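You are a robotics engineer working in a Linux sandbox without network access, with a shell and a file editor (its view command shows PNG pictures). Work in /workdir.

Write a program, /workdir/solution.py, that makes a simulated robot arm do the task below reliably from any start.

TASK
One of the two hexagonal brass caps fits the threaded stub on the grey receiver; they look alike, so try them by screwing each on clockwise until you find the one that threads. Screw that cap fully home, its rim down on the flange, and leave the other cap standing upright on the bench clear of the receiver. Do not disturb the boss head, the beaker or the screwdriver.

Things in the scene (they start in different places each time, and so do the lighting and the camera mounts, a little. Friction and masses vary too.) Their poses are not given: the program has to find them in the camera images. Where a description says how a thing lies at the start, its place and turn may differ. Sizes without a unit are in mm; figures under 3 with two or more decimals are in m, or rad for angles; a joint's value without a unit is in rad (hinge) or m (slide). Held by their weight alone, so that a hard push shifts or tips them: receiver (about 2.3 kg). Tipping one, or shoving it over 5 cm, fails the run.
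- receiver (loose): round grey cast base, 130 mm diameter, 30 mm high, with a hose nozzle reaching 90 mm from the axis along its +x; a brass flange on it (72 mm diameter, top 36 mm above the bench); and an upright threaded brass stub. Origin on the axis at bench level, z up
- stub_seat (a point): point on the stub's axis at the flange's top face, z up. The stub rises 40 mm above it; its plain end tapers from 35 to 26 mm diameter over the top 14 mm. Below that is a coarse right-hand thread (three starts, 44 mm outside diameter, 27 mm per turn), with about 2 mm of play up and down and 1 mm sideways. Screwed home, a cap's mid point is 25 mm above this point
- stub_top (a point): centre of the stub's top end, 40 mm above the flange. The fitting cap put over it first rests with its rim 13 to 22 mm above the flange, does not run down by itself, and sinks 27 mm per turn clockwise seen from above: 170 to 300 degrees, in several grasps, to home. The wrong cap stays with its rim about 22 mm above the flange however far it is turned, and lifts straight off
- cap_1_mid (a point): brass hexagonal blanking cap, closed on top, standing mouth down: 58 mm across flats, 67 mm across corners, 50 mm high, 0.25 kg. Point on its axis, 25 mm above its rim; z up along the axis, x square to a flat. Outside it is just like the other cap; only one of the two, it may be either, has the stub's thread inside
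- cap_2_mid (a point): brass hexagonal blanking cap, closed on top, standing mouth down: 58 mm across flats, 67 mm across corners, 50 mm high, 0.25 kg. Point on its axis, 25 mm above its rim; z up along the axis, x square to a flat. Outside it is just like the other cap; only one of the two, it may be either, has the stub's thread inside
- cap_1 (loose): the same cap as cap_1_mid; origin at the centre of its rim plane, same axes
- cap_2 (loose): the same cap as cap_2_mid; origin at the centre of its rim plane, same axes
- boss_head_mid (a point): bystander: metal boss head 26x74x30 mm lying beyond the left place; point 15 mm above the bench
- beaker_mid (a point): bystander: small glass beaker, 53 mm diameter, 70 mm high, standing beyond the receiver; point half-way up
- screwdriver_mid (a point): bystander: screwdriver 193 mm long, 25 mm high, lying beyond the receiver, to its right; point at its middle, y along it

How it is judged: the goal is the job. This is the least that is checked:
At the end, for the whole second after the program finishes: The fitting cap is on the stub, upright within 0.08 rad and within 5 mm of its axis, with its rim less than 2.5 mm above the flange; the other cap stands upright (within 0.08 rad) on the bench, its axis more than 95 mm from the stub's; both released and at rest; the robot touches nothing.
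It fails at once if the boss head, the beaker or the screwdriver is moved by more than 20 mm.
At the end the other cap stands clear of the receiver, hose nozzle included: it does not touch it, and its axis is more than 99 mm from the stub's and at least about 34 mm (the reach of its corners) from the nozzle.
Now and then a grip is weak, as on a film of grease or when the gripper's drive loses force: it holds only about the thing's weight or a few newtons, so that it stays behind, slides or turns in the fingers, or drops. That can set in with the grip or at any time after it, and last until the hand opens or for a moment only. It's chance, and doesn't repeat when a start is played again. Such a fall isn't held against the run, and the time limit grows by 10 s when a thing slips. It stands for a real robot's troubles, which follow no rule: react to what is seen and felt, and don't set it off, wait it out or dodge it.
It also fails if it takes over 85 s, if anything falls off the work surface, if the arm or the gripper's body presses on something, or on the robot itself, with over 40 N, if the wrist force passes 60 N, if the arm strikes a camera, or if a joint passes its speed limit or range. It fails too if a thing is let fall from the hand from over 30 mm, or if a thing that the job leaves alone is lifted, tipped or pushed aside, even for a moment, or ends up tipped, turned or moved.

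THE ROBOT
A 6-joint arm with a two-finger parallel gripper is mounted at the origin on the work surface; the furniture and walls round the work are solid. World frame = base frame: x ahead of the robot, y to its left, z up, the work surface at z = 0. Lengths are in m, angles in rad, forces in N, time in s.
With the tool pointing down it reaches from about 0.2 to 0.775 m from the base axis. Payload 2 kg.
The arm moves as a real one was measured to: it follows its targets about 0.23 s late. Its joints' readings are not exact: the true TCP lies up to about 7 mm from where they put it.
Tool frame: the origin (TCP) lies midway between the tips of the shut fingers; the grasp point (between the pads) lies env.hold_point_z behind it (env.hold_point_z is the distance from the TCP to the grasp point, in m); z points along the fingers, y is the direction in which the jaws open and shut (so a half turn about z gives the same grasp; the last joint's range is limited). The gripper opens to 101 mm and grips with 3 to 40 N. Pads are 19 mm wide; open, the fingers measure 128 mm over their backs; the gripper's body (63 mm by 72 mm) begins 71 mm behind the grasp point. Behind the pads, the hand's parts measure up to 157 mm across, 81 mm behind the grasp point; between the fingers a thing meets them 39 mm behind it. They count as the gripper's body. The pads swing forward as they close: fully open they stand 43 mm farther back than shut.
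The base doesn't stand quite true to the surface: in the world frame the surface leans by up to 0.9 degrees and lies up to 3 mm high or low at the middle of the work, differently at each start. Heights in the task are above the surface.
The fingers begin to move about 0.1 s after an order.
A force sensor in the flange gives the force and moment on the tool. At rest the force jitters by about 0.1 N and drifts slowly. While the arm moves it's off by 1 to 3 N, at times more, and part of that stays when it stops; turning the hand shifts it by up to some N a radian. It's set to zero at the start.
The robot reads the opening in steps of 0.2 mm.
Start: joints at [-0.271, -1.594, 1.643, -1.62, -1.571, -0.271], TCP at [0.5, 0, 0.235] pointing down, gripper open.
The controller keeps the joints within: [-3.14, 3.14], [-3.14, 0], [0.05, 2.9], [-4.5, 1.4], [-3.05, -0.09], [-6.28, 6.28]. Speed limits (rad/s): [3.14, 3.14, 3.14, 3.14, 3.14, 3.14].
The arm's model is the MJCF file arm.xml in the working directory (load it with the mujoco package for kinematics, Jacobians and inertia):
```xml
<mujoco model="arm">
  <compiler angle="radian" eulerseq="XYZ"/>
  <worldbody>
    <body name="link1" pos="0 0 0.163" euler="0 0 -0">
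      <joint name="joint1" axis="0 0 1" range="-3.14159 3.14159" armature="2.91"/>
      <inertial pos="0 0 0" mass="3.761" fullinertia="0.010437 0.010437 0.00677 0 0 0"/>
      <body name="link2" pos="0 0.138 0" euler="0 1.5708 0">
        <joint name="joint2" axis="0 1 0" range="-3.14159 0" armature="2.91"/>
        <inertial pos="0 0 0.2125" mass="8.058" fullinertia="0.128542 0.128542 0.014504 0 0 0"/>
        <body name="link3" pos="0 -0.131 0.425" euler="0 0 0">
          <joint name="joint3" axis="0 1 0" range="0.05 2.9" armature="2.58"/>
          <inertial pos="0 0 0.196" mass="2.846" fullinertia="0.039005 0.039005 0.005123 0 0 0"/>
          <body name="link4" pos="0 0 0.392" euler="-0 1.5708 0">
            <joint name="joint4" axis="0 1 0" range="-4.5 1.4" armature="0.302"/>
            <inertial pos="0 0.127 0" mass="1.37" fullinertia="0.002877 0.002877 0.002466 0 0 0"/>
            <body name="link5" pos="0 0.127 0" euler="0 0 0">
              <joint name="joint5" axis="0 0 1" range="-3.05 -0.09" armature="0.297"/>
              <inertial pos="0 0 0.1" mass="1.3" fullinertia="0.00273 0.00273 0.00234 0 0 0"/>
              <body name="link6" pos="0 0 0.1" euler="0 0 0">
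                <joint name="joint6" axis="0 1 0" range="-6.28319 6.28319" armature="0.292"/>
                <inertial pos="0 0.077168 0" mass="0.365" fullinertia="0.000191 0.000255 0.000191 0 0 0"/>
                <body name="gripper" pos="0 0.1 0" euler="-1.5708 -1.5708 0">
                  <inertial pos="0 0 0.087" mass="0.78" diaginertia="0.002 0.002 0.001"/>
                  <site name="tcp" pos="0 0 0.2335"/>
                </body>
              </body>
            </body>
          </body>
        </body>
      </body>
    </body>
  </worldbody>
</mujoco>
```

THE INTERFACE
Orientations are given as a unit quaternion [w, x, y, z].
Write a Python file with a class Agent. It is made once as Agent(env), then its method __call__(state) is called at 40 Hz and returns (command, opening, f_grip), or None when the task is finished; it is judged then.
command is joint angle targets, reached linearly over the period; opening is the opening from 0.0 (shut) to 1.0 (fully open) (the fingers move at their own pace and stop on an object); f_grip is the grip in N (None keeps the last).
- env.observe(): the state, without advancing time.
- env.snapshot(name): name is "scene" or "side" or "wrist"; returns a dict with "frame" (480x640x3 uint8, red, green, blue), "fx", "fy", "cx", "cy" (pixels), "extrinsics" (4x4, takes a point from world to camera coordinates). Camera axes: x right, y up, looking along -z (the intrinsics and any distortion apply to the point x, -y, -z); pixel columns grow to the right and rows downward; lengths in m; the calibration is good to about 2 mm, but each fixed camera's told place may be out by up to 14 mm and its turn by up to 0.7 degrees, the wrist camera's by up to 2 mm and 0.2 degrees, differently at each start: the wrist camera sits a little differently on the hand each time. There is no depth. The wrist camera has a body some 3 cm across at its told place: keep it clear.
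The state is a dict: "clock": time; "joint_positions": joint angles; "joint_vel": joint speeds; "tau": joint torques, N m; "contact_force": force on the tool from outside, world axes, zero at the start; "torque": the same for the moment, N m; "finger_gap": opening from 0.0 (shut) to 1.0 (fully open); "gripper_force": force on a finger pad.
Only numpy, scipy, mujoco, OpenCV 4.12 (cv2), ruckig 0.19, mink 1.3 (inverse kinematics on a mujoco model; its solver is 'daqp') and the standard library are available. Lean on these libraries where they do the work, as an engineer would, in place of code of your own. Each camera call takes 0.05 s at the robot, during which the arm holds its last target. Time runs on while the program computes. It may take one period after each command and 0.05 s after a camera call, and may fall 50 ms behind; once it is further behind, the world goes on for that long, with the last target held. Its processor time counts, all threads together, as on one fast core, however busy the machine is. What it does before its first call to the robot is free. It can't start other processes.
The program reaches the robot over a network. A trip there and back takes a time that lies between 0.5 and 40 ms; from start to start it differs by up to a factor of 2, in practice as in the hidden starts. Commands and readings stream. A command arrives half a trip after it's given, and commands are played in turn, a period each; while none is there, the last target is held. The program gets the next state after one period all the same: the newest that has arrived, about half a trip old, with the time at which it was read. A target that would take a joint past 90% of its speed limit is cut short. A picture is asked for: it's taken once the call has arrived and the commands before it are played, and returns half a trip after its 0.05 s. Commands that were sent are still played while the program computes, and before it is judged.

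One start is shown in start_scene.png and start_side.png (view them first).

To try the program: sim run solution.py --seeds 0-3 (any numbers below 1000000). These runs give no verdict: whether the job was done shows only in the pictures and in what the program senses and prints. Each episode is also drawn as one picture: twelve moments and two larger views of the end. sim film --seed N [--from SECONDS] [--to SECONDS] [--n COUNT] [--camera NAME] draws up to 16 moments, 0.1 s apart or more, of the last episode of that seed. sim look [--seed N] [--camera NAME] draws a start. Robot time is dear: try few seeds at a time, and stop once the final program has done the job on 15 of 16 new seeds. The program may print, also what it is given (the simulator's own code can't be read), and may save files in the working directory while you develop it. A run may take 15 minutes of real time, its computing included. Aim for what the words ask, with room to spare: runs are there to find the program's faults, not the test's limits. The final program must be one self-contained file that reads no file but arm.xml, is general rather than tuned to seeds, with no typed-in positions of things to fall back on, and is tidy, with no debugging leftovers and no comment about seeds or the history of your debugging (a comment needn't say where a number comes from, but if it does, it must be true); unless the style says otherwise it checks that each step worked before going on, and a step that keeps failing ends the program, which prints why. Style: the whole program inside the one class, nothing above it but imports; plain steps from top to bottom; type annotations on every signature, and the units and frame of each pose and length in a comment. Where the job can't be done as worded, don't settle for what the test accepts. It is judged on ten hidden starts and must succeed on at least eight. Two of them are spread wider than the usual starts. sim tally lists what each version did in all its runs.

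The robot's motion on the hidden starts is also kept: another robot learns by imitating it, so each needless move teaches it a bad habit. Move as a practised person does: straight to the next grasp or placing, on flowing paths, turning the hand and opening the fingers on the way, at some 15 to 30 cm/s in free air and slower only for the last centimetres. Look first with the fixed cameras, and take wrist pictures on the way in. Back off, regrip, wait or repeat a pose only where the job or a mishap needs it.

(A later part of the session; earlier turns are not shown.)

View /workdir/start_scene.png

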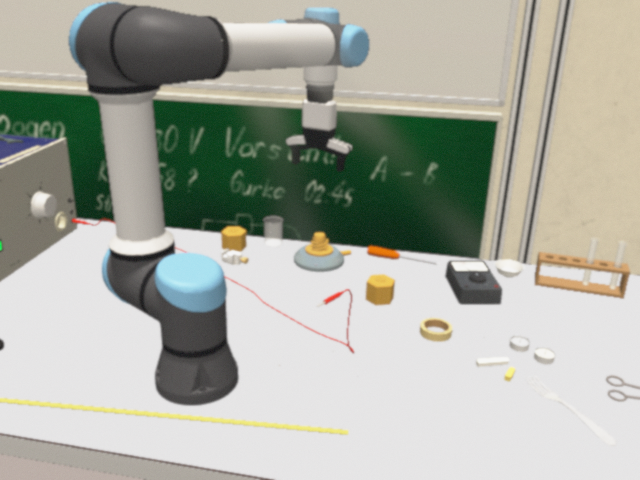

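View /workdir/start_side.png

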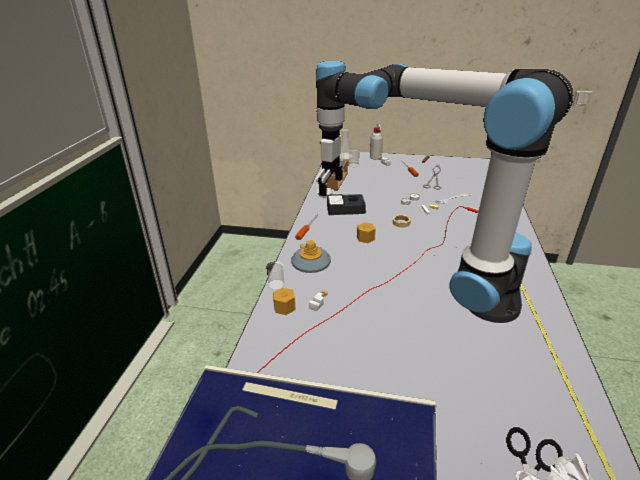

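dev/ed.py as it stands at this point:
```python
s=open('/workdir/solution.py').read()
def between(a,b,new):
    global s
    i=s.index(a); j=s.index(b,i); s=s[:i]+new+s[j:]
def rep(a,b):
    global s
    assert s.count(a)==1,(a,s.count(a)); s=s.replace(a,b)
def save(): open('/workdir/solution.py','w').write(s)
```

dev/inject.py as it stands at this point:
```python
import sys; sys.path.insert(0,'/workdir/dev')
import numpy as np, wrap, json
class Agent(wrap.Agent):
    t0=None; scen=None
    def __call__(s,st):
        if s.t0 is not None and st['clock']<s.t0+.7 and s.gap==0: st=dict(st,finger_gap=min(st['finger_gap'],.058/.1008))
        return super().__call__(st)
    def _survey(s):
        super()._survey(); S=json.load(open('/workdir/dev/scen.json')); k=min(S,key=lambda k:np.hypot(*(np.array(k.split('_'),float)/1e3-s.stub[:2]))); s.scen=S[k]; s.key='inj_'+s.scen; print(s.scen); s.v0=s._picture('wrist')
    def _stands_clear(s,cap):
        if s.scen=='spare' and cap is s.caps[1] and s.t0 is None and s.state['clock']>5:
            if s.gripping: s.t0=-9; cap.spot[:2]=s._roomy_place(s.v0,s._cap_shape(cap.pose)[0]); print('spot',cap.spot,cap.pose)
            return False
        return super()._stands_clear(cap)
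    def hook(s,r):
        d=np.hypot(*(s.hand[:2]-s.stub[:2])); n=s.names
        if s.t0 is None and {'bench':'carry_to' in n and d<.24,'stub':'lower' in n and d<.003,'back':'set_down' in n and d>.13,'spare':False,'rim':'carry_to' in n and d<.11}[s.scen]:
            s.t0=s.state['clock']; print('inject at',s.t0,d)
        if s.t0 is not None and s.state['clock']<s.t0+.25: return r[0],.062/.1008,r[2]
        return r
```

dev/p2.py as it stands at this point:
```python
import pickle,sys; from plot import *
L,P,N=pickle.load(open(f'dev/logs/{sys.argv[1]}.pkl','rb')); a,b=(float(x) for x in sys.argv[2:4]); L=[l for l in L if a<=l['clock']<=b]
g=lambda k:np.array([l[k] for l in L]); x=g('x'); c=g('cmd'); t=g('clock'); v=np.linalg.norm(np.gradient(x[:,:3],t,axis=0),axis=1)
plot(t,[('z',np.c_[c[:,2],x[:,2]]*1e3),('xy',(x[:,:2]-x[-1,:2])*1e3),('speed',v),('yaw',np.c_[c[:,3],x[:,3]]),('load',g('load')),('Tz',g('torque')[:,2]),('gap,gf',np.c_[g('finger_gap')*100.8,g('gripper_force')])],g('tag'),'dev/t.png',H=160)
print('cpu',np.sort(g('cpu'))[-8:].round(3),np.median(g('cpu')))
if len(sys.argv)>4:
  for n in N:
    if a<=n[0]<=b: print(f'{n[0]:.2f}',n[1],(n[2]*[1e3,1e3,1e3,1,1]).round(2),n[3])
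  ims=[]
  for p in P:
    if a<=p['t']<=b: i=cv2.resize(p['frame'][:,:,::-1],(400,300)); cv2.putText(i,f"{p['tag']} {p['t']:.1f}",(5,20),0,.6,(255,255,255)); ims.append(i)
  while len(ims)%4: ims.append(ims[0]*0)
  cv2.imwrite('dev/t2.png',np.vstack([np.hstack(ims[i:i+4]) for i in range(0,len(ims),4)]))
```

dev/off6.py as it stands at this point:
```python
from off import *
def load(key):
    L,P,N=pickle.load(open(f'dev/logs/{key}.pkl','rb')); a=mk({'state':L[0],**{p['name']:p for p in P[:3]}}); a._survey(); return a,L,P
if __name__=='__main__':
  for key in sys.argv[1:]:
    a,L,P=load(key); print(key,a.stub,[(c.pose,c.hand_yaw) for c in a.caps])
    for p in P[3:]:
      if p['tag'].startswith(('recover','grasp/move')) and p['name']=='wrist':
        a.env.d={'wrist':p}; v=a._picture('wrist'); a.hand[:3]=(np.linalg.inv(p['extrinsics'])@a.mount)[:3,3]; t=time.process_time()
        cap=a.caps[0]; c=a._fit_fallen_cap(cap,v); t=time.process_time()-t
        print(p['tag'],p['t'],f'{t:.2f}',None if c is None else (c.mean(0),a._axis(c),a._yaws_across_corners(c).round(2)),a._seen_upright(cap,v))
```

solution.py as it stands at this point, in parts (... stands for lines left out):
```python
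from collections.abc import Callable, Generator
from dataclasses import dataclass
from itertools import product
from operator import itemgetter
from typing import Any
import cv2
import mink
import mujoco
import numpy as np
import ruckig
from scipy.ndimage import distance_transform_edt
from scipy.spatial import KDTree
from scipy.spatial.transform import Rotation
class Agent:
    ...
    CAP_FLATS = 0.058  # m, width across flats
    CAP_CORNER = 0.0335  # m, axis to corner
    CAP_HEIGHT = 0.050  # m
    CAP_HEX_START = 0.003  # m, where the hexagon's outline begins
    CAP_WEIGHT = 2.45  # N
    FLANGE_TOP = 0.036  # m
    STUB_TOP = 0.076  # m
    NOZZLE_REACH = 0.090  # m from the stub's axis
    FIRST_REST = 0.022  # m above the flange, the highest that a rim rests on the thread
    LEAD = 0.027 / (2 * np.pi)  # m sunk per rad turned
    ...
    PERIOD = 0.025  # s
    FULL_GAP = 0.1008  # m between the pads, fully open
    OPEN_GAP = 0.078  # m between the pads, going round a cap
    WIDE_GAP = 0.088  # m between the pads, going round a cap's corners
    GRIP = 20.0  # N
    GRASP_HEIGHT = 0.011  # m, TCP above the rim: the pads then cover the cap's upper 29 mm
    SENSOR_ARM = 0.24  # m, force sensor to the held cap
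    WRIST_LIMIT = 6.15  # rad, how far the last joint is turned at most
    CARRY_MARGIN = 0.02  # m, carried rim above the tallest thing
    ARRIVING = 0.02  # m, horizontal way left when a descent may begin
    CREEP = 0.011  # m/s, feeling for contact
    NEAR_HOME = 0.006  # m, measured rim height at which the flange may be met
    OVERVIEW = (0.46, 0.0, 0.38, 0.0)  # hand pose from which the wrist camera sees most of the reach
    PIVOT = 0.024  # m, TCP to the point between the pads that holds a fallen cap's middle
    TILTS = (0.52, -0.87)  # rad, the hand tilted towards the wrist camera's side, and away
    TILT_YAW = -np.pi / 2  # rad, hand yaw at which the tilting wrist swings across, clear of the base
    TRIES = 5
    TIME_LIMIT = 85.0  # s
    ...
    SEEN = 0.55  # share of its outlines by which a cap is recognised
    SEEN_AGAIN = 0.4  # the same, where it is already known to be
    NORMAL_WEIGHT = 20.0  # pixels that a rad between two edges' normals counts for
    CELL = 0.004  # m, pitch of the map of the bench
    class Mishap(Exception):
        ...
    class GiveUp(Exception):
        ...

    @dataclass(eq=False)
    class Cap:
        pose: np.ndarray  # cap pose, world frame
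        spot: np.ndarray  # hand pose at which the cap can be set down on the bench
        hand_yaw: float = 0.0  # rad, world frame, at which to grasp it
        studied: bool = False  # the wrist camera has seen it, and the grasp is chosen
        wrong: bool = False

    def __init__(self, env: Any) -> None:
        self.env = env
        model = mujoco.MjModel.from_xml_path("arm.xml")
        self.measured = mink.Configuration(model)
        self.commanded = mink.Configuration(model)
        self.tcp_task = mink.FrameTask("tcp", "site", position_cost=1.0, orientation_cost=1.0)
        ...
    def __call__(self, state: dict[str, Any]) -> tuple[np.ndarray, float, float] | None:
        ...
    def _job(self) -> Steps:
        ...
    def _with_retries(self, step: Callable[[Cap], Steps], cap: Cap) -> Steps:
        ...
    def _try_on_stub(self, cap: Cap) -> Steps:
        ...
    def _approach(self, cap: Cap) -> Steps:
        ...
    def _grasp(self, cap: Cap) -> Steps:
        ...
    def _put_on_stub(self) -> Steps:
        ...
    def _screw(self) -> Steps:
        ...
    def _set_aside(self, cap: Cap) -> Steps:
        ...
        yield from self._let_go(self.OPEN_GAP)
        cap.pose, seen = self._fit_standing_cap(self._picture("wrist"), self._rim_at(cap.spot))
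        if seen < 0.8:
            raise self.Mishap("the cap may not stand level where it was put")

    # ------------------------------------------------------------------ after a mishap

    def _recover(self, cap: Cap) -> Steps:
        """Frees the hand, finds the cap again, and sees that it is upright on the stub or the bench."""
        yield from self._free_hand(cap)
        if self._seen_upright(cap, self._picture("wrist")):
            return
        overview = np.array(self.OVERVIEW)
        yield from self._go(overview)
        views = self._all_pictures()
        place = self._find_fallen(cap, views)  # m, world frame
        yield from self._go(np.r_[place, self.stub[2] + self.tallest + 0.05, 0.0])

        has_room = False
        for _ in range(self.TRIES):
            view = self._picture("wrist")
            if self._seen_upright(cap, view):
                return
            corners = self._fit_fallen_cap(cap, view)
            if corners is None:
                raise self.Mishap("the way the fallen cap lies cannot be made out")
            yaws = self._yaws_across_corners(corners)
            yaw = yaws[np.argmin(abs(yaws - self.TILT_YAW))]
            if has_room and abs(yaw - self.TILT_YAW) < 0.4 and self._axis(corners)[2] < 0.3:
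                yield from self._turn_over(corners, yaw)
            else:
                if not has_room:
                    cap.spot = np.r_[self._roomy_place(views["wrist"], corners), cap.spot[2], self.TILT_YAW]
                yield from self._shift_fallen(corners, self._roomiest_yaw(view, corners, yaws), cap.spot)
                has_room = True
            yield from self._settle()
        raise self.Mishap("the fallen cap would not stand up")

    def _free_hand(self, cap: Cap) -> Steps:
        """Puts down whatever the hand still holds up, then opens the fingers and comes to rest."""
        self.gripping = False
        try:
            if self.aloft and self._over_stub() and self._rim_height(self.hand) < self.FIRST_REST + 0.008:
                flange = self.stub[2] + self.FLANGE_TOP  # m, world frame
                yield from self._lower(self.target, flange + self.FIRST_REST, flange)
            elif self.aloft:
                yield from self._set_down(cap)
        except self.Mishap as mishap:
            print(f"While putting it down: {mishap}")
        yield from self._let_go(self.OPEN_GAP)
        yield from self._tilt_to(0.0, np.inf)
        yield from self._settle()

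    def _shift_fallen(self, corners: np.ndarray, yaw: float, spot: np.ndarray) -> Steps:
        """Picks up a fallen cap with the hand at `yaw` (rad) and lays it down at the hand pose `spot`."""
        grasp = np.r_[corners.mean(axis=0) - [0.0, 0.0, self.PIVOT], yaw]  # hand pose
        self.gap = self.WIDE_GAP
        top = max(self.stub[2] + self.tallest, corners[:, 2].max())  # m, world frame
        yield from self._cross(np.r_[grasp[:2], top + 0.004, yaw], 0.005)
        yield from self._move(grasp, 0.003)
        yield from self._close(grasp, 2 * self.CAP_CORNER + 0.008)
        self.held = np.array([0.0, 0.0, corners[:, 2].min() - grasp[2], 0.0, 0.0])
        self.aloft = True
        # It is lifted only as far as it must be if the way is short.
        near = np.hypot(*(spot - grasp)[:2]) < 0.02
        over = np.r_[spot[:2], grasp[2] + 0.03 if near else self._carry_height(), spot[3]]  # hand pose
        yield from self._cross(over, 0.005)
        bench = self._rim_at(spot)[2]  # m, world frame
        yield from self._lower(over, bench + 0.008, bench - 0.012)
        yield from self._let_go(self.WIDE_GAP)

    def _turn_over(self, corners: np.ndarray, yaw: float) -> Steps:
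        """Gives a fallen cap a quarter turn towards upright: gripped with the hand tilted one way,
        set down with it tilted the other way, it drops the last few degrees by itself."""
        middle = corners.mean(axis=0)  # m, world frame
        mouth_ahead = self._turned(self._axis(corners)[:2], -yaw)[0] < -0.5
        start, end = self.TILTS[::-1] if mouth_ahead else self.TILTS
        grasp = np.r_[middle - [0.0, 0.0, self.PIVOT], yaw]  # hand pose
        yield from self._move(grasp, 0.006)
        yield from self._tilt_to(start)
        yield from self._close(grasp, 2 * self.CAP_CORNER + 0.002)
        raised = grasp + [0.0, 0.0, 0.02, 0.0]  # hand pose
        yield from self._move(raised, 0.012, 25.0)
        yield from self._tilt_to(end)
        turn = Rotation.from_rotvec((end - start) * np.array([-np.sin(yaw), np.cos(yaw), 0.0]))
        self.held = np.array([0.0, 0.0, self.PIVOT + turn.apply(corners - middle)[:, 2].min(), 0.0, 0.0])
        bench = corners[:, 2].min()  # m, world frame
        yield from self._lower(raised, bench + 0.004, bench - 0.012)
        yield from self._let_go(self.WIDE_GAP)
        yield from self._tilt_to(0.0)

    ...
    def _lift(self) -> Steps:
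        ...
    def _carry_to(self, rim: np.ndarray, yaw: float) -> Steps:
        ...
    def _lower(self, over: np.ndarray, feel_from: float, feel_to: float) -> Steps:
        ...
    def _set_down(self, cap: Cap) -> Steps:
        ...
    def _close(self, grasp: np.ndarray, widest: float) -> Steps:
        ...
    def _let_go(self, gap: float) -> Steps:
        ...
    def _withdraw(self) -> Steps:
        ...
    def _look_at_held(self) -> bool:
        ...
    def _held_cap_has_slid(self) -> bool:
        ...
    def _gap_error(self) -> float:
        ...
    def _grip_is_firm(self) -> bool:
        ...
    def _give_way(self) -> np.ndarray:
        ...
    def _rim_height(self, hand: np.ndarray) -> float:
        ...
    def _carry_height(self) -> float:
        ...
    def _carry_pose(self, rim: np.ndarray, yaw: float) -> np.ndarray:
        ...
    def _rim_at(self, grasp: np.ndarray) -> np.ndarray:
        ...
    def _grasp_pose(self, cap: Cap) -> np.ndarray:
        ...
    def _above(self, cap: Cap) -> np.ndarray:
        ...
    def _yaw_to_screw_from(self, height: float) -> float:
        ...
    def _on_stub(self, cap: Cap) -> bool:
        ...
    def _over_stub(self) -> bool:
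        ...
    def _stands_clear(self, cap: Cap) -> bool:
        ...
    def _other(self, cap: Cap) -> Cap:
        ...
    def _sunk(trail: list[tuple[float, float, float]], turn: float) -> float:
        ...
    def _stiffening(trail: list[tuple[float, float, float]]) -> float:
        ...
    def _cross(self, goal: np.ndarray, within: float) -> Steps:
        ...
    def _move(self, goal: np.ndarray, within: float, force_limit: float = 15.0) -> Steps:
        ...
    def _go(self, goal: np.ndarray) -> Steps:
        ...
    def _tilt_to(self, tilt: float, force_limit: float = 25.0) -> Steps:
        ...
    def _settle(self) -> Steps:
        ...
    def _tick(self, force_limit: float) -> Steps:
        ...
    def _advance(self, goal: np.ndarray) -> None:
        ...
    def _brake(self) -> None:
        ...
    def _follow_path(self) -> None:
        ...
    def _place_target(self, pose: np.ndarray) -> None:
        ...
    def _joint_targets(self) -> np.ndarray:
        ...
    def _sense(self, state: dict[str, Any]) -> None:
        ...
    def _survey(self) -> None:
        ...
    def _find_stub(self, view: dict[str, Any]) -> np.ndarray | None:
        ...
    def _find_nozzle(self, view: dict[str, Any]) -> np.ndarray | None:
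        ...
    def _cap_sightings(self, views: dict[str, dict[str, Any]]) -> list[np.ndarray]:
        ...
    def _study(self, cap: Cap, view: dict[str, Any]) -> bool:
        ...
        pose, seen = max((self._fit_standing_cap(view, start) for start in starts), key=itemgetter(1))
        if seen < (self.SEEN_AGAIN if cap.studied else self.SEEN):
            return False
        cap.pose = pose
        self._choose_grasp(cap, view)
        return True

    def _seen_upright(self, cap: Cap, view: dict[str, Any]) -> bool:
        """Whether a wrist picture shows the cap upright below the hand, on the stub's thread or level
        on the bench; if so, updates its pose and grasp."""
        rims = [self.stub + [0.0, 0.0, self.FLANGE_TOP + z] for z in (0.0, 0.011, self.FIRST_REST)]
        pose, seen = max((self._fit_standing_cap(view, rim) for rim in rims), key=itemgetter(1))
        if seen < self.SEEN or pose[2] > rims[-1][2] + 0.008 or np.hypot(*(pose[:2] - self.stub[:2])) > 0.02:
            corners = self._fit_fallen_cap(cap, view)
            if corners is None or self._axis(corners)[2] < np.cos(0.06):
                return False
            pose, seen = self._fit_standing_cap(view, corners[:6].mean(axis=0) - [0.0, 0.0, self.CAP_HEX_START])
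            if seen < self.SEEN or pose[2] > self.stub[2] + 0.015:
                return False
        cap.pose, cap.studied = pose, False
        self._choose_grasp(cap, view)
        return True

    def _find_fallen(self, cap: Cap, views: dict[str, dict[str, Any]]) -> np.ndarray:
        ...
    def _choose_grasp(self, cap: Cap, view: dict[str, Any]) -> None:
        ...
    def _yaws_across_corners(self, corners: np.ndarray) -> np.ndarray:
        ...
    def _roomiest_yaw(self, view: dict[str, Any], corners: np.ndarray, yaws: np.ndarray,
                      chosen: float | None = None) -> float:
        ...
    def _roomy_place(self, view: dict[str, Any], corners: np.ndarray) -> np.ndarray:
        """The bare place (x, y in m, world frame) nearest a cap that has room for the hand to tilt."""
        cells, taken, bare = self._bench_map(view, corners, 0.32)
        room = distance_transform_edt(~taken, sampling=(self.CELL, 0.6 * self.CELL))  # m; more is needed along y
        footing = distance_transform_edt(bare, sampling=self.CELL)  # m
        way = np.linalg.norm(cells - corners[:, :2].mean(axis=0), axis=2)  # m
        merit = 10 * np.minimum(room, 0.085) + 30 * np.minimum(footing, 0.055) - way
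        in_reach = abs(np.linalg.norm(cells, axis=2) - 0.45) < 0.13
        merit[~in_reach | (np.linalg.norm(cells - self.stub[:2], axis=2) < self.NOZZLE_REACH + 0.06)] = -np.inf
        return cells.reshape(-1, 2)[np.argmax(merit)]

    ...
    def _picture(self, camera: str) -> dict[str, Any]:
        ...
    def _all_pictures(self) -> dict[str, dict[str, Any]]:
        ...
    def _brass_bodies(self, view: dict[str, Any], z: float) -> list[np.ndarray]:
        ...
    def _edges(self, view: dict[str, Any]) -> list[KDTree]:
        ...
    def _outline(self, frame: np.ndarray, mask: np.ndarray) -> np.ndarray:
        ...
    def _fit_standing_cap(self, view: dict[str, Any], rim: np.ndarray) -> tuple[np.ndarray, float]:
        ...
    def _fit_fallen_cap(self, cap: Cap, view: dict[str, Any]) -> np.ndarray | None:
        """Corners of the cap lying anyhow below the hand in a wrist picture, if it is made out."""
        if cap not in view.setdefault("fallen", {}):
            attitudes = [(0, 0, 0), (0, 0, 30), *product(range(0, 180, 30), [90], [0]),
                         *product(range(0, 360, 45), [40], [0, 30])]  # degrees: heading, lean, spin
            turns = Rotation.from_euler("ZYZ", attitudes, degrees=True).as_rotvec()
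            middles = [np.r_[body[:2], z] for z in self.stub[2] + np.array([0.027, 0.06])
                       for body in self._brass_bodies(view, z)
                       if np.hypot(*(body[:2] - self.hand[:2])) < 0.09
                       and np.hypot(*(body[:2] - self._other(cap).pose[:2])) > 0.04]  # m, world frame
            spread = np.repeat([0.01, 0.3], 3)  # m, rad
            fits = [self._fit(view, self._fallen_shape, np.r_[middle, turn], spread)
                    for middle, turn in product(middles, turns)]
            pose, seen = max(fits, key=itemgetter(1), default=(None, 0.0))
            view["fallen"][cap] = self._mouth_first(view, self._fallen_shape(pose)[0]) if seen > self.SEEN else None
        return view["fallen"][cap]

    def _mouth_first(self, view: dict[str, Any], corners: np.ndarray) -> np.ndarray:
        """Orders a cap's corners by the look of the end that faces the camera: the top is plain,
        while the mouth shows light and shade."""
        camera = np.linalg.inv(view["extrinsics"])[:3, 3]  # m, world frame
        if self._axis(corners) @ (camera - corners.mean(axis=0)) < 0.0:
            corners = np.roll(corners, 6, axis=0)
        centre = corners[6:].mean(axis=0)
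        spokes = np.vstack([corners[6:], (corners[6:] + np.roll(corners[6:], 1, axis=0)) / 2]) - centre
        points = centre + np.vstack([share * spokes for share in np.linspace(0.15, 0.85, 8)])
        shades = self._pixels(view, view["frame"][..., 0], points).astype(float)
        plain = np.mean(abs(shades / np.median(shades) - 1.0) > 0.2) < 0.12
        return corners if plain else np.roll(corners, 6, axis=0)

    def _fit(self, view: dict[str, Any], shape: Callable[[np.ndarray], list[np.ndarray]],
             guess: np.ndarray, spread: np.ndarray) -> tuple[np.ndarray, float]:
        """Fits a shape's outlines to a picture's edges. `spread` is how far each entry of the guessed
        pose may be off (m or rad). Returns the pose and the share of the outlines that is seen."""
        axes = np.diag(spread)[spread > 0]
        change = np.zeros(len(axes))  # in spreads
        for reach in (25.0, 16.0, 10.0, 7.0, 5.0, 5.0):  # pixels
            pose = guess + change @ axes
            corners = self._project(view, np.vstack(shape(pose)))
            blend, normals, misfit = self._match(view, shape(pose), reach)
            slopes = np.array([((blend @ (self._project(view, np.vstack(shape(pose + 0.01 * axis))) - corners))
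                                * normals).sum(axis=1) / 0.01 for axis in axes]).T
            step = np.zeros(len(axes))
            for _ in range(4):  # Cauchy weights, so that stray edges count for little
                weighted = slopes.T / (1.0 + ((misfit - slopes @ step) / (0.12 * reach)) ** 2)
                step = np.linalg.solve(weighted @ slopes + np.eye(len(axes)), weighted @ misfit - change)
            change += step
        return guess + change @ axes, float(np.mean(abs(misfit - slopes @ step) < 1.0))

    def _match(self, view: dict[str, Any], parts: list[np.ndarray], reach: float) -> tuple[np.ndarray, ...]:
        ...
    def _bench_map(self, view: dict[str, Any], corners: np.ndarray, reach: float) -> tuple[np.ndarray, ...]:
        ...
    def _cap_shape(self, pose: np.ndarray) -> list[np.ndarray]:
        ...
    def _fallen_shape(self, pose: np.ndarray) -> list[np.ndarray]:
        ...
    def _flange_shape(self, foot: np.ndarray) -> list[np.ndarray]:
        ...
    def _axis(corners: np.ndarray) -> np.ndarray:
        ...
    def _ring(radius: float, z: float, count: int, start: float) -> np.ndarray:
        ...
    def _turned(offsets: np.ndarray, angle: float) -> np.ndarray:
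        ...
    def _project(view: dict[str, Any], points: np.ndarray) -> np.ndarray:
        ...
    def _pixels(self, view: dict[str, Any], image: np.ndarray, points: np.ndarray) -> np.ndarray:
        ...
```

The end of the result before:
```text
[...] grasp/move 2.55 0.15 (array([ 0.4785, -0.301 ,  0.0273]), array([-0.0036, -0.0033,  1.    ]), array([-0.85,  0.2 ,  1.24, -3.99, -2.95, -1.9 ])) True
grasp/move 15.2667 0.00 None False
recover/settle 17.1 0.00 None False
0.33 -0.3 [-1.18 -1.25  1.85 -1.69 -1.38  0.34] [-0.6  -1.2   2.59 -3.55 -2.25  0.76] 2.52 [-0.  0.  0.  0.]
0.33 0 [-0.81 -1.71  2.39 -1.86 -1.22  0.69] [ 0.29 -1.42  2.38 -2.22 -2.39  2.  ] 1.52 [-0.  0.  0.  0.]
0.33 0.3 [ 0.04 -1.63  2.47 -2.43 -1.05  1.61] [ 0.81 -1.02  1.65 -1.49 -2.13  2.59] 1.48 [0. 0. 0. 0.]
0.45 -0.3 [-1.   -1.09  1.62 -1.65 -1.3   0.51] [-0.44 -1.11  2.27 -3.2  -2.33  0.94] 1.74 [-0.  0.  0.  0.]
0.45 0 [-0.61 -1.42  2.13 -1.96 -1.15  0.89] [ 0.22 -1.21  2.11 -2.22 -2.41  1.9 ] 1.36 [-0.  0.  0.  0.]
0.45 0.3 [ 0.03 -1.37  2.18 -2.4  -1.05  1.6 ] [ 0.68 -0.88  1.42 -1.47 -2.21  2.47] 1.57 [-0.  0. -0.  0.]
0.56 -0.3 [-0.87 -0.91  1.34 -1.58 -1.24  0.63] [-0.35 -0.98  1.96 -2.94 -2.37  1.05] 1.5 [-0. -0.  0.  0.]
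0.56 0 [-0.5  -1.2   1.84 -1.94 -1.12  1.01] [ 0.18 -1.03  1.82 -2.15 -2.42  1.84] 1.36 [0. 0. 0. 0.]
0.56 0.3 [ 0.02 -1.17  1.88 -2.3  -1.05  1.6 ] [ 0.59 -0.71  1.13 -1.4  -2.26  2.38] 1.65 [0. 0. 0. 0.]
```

```bash
cd /workdir; cat > dev/ed9.py <<'E'
from ed import *
between('''        if cap not in view.setdefault''',"    def _mouth_first",'''        attitudes = [(0, 0, 0), (0, 0, 30), *product(range(0, 180, 30), [90], [0]),
                     *product(range(0, 360, 45), [40], [0, 30])]  # degrees: heading, lean, spin
        turns = Rotation.from_euler("ZYZ", attitudes, degrees=True).as_rotvec()
        middles = [np.r_[body[:2], z] for z in self.stub[2] + np.array([0.027, 0.06])
                   for body in self._brass_bodies(view, z)
                   if np.hypot(*(body[:2] - self.hand[:2])) < 0.09
                   and np.hypot(*(body[:2] - self._other(cap).pose[:2])) > 0.04]  # m, world frame
        spread = np.repeat([0.01, 0.3], 3)  # m, rad
        fits = [self._fit(view, self._fallen_shape, np.r_[middle, turn], spread)
                for middle, turn in product(middles, turns)]
        pose, seen = max(fits, key=itemgetter(1), default=(None, 0.0))
        return self._mouth_first(view, self._fallen_shape(pose)[0]) if seen > self.SEEN else None

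''')
rep('''        if self._seen_upright(cap, self._picture("wrist")):
''','''        view = self._picture("wrist")
        if self._seen_upright(cap, view, self._fit_fallen_cap(cap, view)):
''')
rep('''            if self._seen_upright(cap, view):
                return
            corners = self._fit_fallen_cap(cap, view)
''','''            corners = self._fit_fallen_cap(cap, view)
            if self._seen_upright(cap, view, corners):
                return
''')
rep("def _seen_upright(self, cap: Cap, view: dict[str, Any]) -> bool:","def _seen_upright(self, cap: Cap, view: dict[str, Any], corners: np.ndarray | None) -> bool:")
rep("            corners = self._fit_fallen_cap(cap, view)\n            if corners is None or","            if corners is None or")
rep('''shows the cap upright below the hand, on the stub's thread or level
        on the bench; if so,''','''shows the cap upright on the stub's thread, or its corners are those
        of a cap level on the bench; if so,''')
save()
E
cd dev; python ed9.py; cd ..; echo '{"449_2":"bench","518_-9":"rim","520_-6":"back","523_-75":"spare"}' > dev/scen.json; sim run dev/inject.py --seeds 15,17,1
```

```text
seed 15: ran (22.65 s, 0.44 s of it while the program computed)
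  peaks (forces smoothed over 0.04 s; joint_speed as a share of its limit): {'wrist_N': 13.01, 'joint_speed': 0.62}
  printed:
    bench
      study t=1.8 was_studied=True ok=True seen=0.66 d=[-1.2  4.9 -3.4] yaw -0.46->-0.47
    inject at 4.475 0.23852759824609962
    Mishap at 4.9 s: the cap left the fingers
      fallen t=5.7 cpu 0.25 (array([0.428, 0.096, 0.024]), array([ 0.04,  0.03, -1.  ]))
      fallen t=10.0 cpu 0.24 (array([0.428, 0.095, 0.026]), array([ 0.  , -0.01,  1.  ]))
      study t=11.1 was_studied=True ok=True seen=0.95 d=[-1.3 -0.3 -0.3] yaw 1.44->1.46
    screw t=15.4-20.1 h 15.6->-0.3 turn 250 lat 6.6 fz -1.9..13.3 held [ -0.7   1.7 -10.9] 0.013
    Done: the cap that threads is home, the other stands on the bench.
    log inj_bench final cap-stub mm [ 2.  -3.2  0.8] 0.74
seed 17: ran (56.59 s, 1.07 s of it while the program computed)
  peaks (forces smoothed over 0.04 s; joint_speed as a share of its limit): {'wrist_N': 22.5, 'joint_speed': 0.78}
  printed:
    rim
      study t=1.3 was_studied=True ok=True seen=1.00 d=[-0.1  1.1  0.7] yaw -0.21->-0.21
    inject at 3.6083 0.1061430114329253
    Mishap at 4.0 s: the cap left the fingers
      fallen t=4.8 cpu 0.16 None
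      fallen t=9.2 cpu 0.16 (array([0.451, 0.278, 0.034]), array([ 0.01,  0.  , -1.  ]))
      place [0.483 0.31 ]
      fallen t=14.2 cpu 0.16 (array([0.483, 0.31 , 0.035]), array([ 0.  ,  0.01, -1.  ]))
      fallen t=20.9 cpu 0.15 (array([0.483, 0.315, 0.038]), array([ 0.  , -1.  ,  0.03]))
    Mishap at 22.9 s: the hand met something hard
      fallen t=24.5 cpu 0.16 (array([0.484, 0.316, 0.039]), array([ 0.  , -1.  ,  0.02]))
      fallen t=29.3 cpu 0.16 (array([0.487, 0.318, 0.043]), array([0.01, 1.  , 0.03]))
      place [0.487 0.23 ]
      fallen t=35.9 cpu 0.14 (array([0.487, 0.227, 0.036]), array([0.  , 1.  , 0.01]))
      fallen t=43.1 cpu 0.15 (array([0.487, 0.223, 0.031]), array([-0.01, -0.01,  1.  ]))
      study t=44.2 was_studied=True ok=True seen=0.99 d=[ 0.1 -0.2  0.2] yaw -1.07->-1.07
    screw t=48.6-54.0 h 18.4->-1.5 turn 304 lat 3.3 fz -1.8..10.1 held [ -0.2   0.1 -11.9] -0.004
    Done: the cap that threads is home, the other stands on the bench.
    log inj_rim final cap-stub mm [ 0.1  2.1 -1.2] 0.76
seed 1: stopped at 41.89 s: the program stopped with an error, or used up its computing time (41.89 s, 0.82 s of it while the program computed)
  peaks (forces smoothed over 0.04 s; joint_speed as a share of its limit): {'wrist_N': 26.45, 'joint_speed': 0.78}
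  printed:
    Traceback (most recent call last):
      File "/workdir/dev/inject.py", line 7, in __call__
        return super().__call__(st)
               ~~~~~~~~~~~~~~~~^^^^
      File "/workdir/dev/wrap.py", line 12, in __call__
        t=time.process_time(); r=super().__call__(st); g=s.steps; names=[]
                                 ~~~~~~~~~~~~~~~~^^^^
      File "/workdir/solution.py", line 124, in __call__
        next(self.steps)
        ~~~~^^^^^^^^^^^^
      File "/workdir/solution.py", line 139, in _job
        if (yield from self._with_retries(self._try_on_stub, cap)):
            ^^^^^^^^^^^^^^^^^^^^^^^^^^^^^^^^^^^^^^^^^^^^^^^^^^^^^
      File "/workdir/solution.py", line 155, in _with_retries
        yield from self._recover(cap)
      File "/workdir/solution.py", line 312, in _recover
        if self._seen_upright(cap, view, corners):
           ~~~~~~~~~~~~~~~~~~^^^^^^^^^^^^^^^^^^^^
      File "/workdir/solution.py", line 718, in _seen_upright
        pose, seen = max((self._fit_standing_cap(view, rim) for rim in rims), key=itemgetter(1))
                     ~~~^^^^^^^^^^^^^^^^^^^^^^^^^^^^^^^^^^^^^^^^^^^^^^^^^^^^^^^^^^^^^^^^^^^^^^^^
      File "/workdir/solution.py", line 718, in <genexpr>
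        pose, seen = max((self._fit_standing_cap(view, rim) for rim in rims), key=itemgetter(1))
                          ~~~~~~~~~~~~~~~~~~~~~~^^^^^^^^^^^
      File "/workdir/solution.py", line 853, in _fit_standing_cap
        fits = [self._fit(view, self._cap_shape, np.r_[rim, yaw, 0.0], spread) for yaw in (0.0, np.pi / 6)]
                ~~~~~~~~~^^^^^^^^^^^^^^^^^^^^^^^^^^^^^^^^^^^^^^^^^^^^^^^^^^^^^
      File "/workdir/solution.py", line 899, in _fit
        step = np.linalg.solve(weighted @ slopes + np.eye(len(axes)), weighted @ misfit - change)
    numpy.linalg.LinAlgError: Singular matrix
    back
      study t=1.4 was_studied=True ok=True seen=0.99 d=[-0.   1.   0.8] yaw 0.50->0.50
    screw t=5.5-7.6 h 20.0->19.7 turn 81 lat 2.4 fz 0.6..14.0 held [ -0.4   1.2 -11.7] 0.009
    inject at 8.925 0.1335716999237688
    Mishap at 9.3 s: the cap left the fingers
      fallen t=10.1 cpu 0.00 None
      fallen t=14.6 cpu 0.15 (array([0.437, 0.295, 0.035]), array([-0.15,  0.07, -0.99]))
      place [0.473 0.315]
      fallen t=19.9 cpu 0.17 (array([0.474, 0.318, 0.031]), array([-0.,  0., -1.]))
    Mishap at 21.9 s: the hand met something hard
      fallen t=23.5 cpu 0.15 (array([0.475, 0.319, 0.03 ]), array([-0.,  0., -1.]))
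      fallen t=28.5 cpu 0.15 (array([0.473, 0.32 , 0.03 ]), array([-0., -0., -1.]))
      place [0.457 0.228]
    Mishap at 31.1 s: the cap left the fingers
      fallen t=32.0 cpu 0.14 (array([0.475, 0.32 , 0.03 ]), array([ 0., -0., -1.]))
      fallen t=36.5 cpu 0.14 (array([0.474, 0.32 , 0.03 ]), array([-0., -0., -1.]))
      place [0.458 0.228]
      fallen t=41.8 cpu 0.15 (array([0.459, 0.228, 0.031]), array([-0., -0., -1.]))
seed 1 drawn, picture: /workdir/pics/film_53_1.png
seed 15 drawn, picture: /workdir/pics/film_53_15.png
seed 17 drawn, picture: /workdir/pics/film_53_17.png
3 run
```

```bash
cd /workdir; python dev/p2.py inj_rim 9 44 1; sim film --seed 17 --from 15 --to 23.5 --n 16 --camera side
```

View /workdir/dev/t.png

View /workdir/dev/t2.png

View /workdir/pics/part_2_17.png

```text
cpu [0.027 0.162 0.173 0.178 0.18  0.182 0.204 0.204] 0.0
picture: /workdir/pics/part_2_17.png
```

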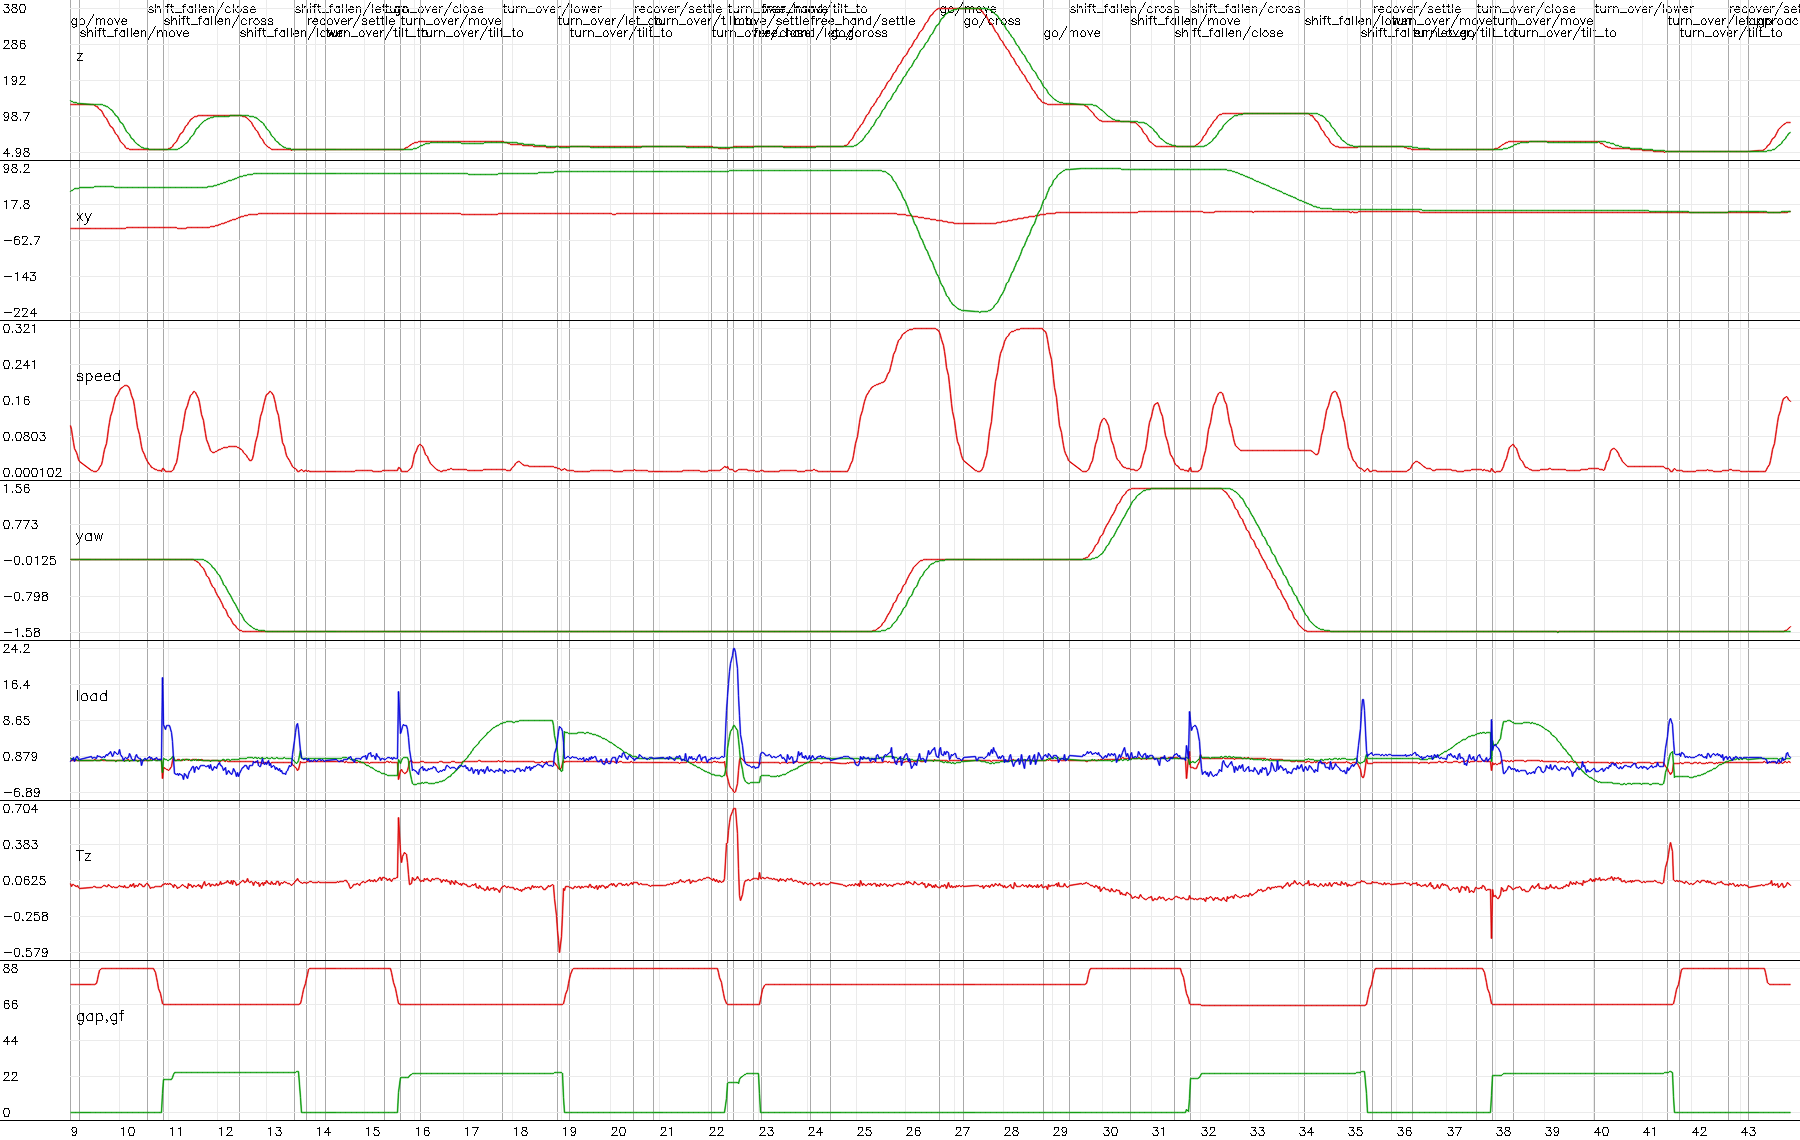

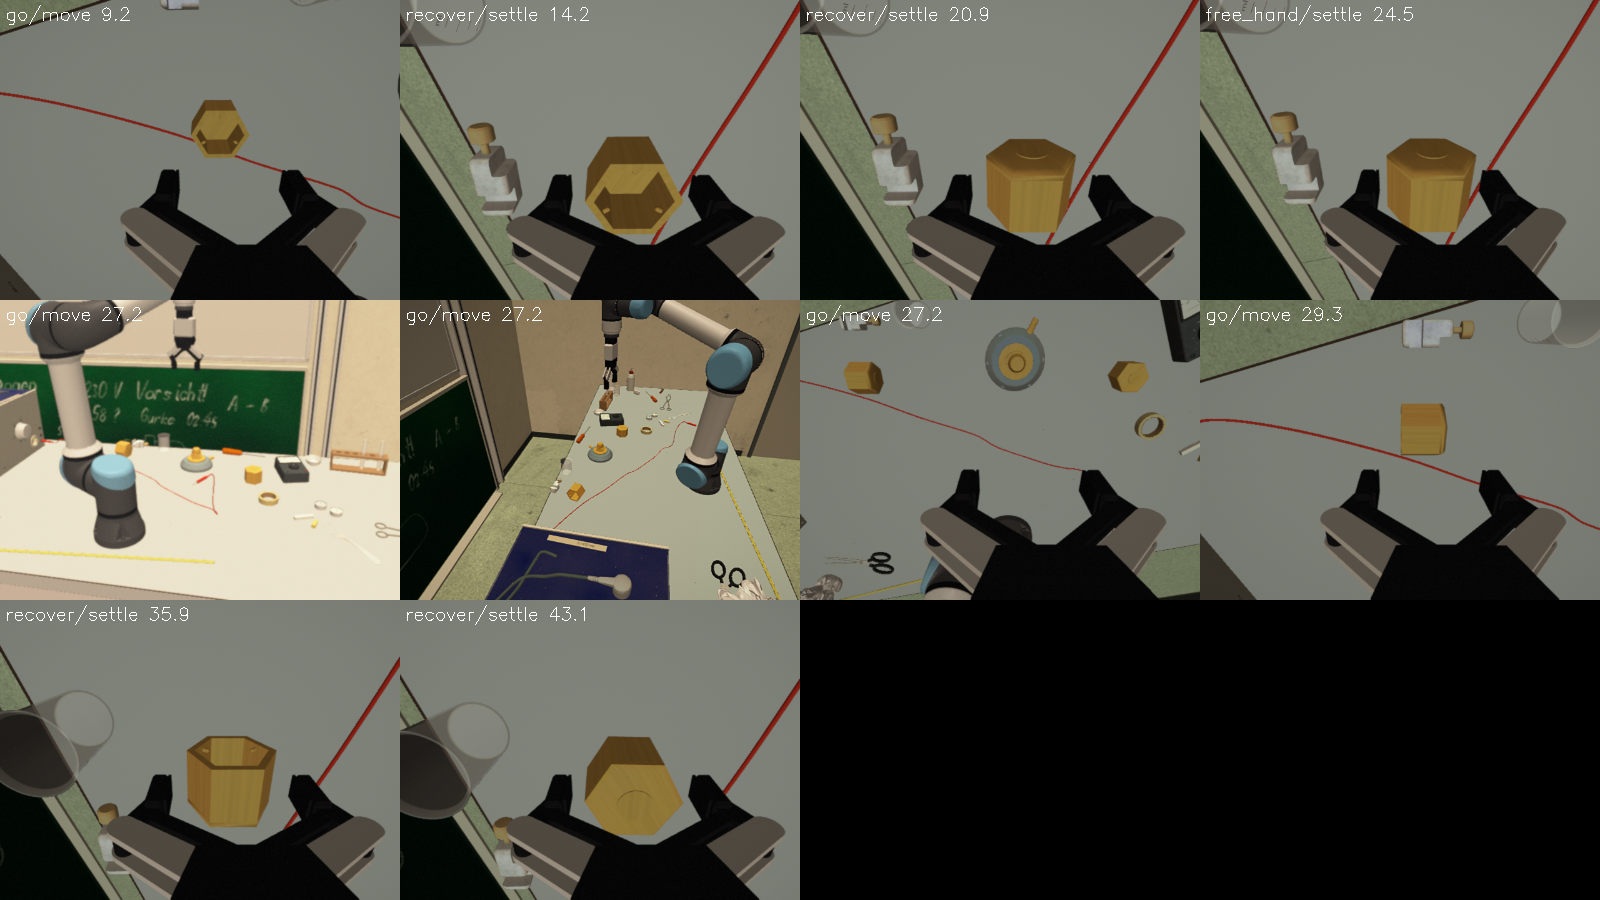

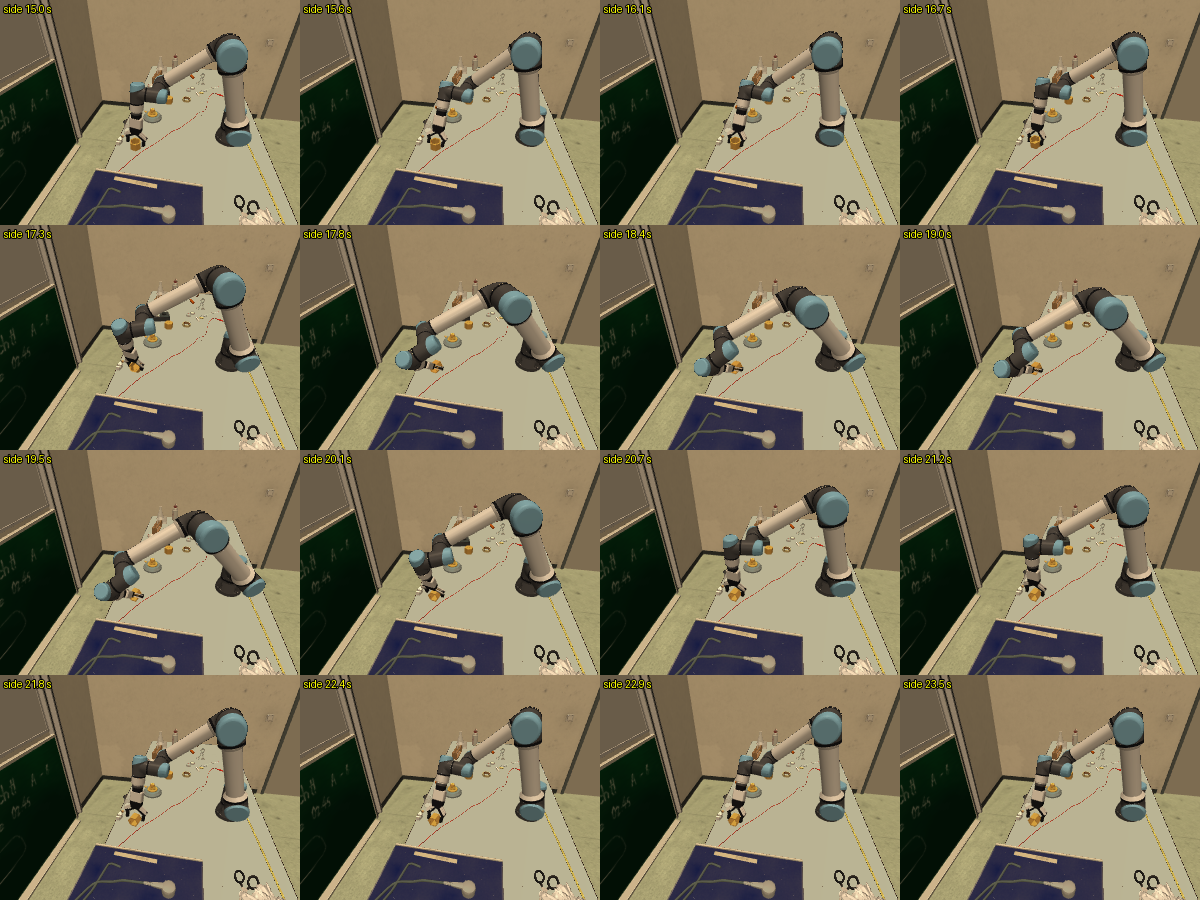

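```bash
cd /workdir; cat > dev/ed10.py <<'E'
from ed import *
between("    def _recover(","    def _free_hand",'''    def _recover(self, cap: Cap) -> Steps:
        """Frees the hand, finds the cap again, and sees that it is upright on the stub or the bench."""
        yield from self._free_hand(cap)
        overview = None
        for _ in range(self.TRIES + 2):
            view = self._picture("wrist")
            corners = self._fit_fallen_cap(cap, view)
            if self._seen_upright(cap, view, corners):
                cap.roomy = False
                return
            if overview is None and (corners is None or not cap.roomy):
                overview = yield from self._search(cap)
                continue
            if corners is None:
                raise self.Mishap("the way the fallen cap lies cannot be made out")
            if not cap.roomy:
                cap.spot = np.r_[self._roomy_place(overview, corners), cap.spot[2], self.TILT_YAW]
                cap.roomy = True

            yaws = self._yaws_across_corners(corners)
            yaw = yaws[np.argmin(abs(yaws - self.TILT_YAW))]
            on_spot = np.hypot(*(corners[:, :2].mean(axis=0) - cap.spot[:2])) < 0.025
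            if on_spot and abs(yaw - self.TILT_YAW) < 0.3 and self._axis(corners)[2] < 0.3:
                yield from self._turn_over(corners, yaw)
            else:
                yield from self._shift_fallen(corners, self._roomiest_yaw(view, corners, yaws, yaw), cap.spot)
            yield from self._settle()
        raise self.Mishap("the fallen cap would not stand up")

    def _search(self, cap: Cap) -> Steps:
        """Looks over the bench from high up and goes over the lost cap; returns that wrist picture."""
        yield from self._go(np.array(self.OVERVIEW))
        views = self._all_pictures()
        place = self._find_fallen(cap, views)  # m, world frame
        yield from self._go(np.r_[place, self.stub[2] + self.tallest + 0.05, 0.0])
        return views["wrist"]

''')
rep("        wrong: bool = False\n","        roomy: bool = False  # it has fallen, and its spot has room for standing it up\n        wrong: bool = False  # it was tried and does not thread\n")
rep("        yield from self._tilt_to(start)\n","        yield from self._tilt_to(start)\n        yield from self._settle()\n")
between("        # It is lifted only as far","        yield from self._cross(over",'''        over = np.r_[spot[:2], self._carry_height(), spot[3]]  # hand pose
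''')
rep("np.minimum(room, 0.085)","np.minimum(room, 0.1)")
rep("        in_reach = abs(np.linalg.norm(cells, axis=2) - 0.45) < 0.13\n        merit[~in_reach","        ahead = (abs(cells - [0.44, 0.0]) < [0.13, 0.2]).all(axis=2)  # where the wrist can swing freely\n        merit[~ahead")
rep('''            blend, normals, misfit = self._match''','''            if abs(corners).max() > 2000.0:  # far outside the picture
                return guess, 0.0
            blend, normals, misfit = self._match''')
save()
E
cd dev; python ed10.py; cd ..; cat > dev/off7.py <<'E'
from off6 import *
import solution,inspect,textwrap
src=textwrap.dedent(inspect.getsource(Agent._mouth_first)); ns=dict(vars(solution))
exec(src.replace("    return corners if","    print('   stat',np.mean(abs(shades / np.median(shades) - 1.0) > 0.2).round(2),'facing',(self._axis(corners)@(camera-corners.mean(0))/np.linalg.norm(camera-corners.mean(0))).round(2),end=' ')\n    return corners if"),ns); Agent._mouth_first=ns['_mouth_first']
for key in sys.argv[1:]:
    a,L,P=load(key); print(key); ov=None
    for p in P[3:]:
      if p['tag'].startswith(('recover','grasp/move','go/','free')) and p['name']=='wrist':
        a.env.d={'wrist':p}; v=a._picture('wrist'); a.hand[:3]=(np.linalg.inv(p['extrinsics'])@a.mount)[:3,3]
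        if a.hand[2]>.3: ov=v; continue
        c=a._fit_fallen_cap(a.caps[0],v); print(p['tag'],p['t'],None if c is None else a._axis(c).round(2),a._roomy_place(ov,c) if ov and c is not None else '')
E
python dev/off7.py inj_rim inj_bench inj_back inj_stub
```

```text
inj_rim
   stat 0.0 facing 0.84 grasp/move 1.925 [-0.01 -0.01  1.  ] 
free_hand/settle 4.825 None 
   stat 0.34 facing 0.93 go/move 9.2 [ 0.01  0.   -1.  ] [0.315  0.1981]
   stat 0.34 facing 0.83 recover/settle 14.2083 [ 0.    0.01 -1.  ] [0.3153 0.1975]
   stat 0.11 facing 0.56 recover/settle 20.8667 [ 0.   -1.    0.03] [0.3154 0.199 ]
   stat 0.11 facing 0.56 free_hand/settle 24.475 [ 0.   -1.    0.02] [0.3156 0.1961]
   stat 0.0 facing 0.13 go/move 29.3417 [0.01 1.   0.03] [0.4507 0.1976]
   stat 0.18 facing 0.52 recover/settle 35.9 [0.   1.   0.01] [0.3146 0.1994]
   stat 0.01 facing 0.83 recover/settle 43.15 [-0.01 -0.01  1.  ] [0.3147 0.1991]
   stat 0.01 facing 0.85 grasp/move 45.0417 [-0.01 -0.01  1.  ] [0.3154 0.1992]
inj_bench
   stat 0.0 facing 0.83 grasp/move 2.4917 [-0.03 -0.02  1.  ] 
   stat 0.42 facing 0.86 free_hand/settle 5.675 [ 0.04  0.03 -1.  ] 
   stat 0.0 facing 0.94 go/move 9.9833 [ 0.   -0.01  1.  ] [0.3121 0.1994]
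   stat 0.0 facing 0.84 grasp/move 11.9833 [-0.01 -0.01  1.  ] [0.3102 0.1943]
inj_back
   stat 0.01 facing 0.85 grasp/move 2.0917 [0. 0. 1.] 
recover/settle 10.1 None 
   stat 0.41 facing 0.89 grasp/move 11.7917 [-0.17  0.07 -0.98] 
   stat 0.4 facing 0.9 recover/settle 13.2583 [-0.17  0.08 -0.98] 
   stat 0.4 facing 0.9 recover/settle 13.2583 [-0.17  0.08 -0.98] 
   stat 0.38 facing 0.9 recover/settle 15.15 [-0.18  0.08 -0.98] 
   stat 0.38 facing 0.9 recover/settle 15.15 [-0.18  0.08 -0.98] 
   stat 0.35 facing 0.91 recover/settle 17.0333 [-0.19  0.08 -0.98] 
   stat 0.35 facing 0.91 recover/settle 17.0333 [-0.19  0.08 -0.98] 
   stat 0.35 facing 0.91 recover/settle 18.9167 [-0.19  0.08 -0.98] 
inj_stub
   stat 0.0 facing 0.84 grasp/move 1.8583 [-0.01 -0.01  1.  ] 
   stat 0.0 facing 0.84 recover/settle 5.3 [-0.02 -0.01  1.  ] 
   stat 0.0 facing 0.84 grasp/move 5.8917 [-0.01 -0.01  1.  ] 
   stat 0.02 facing 0.84 recover/settle 7.2583 [-0.01 -0.    1.  ] 
   stat 0.0 facing 0.84 grasp/move 7.825 [-0.01 -0.    1.  ]
```

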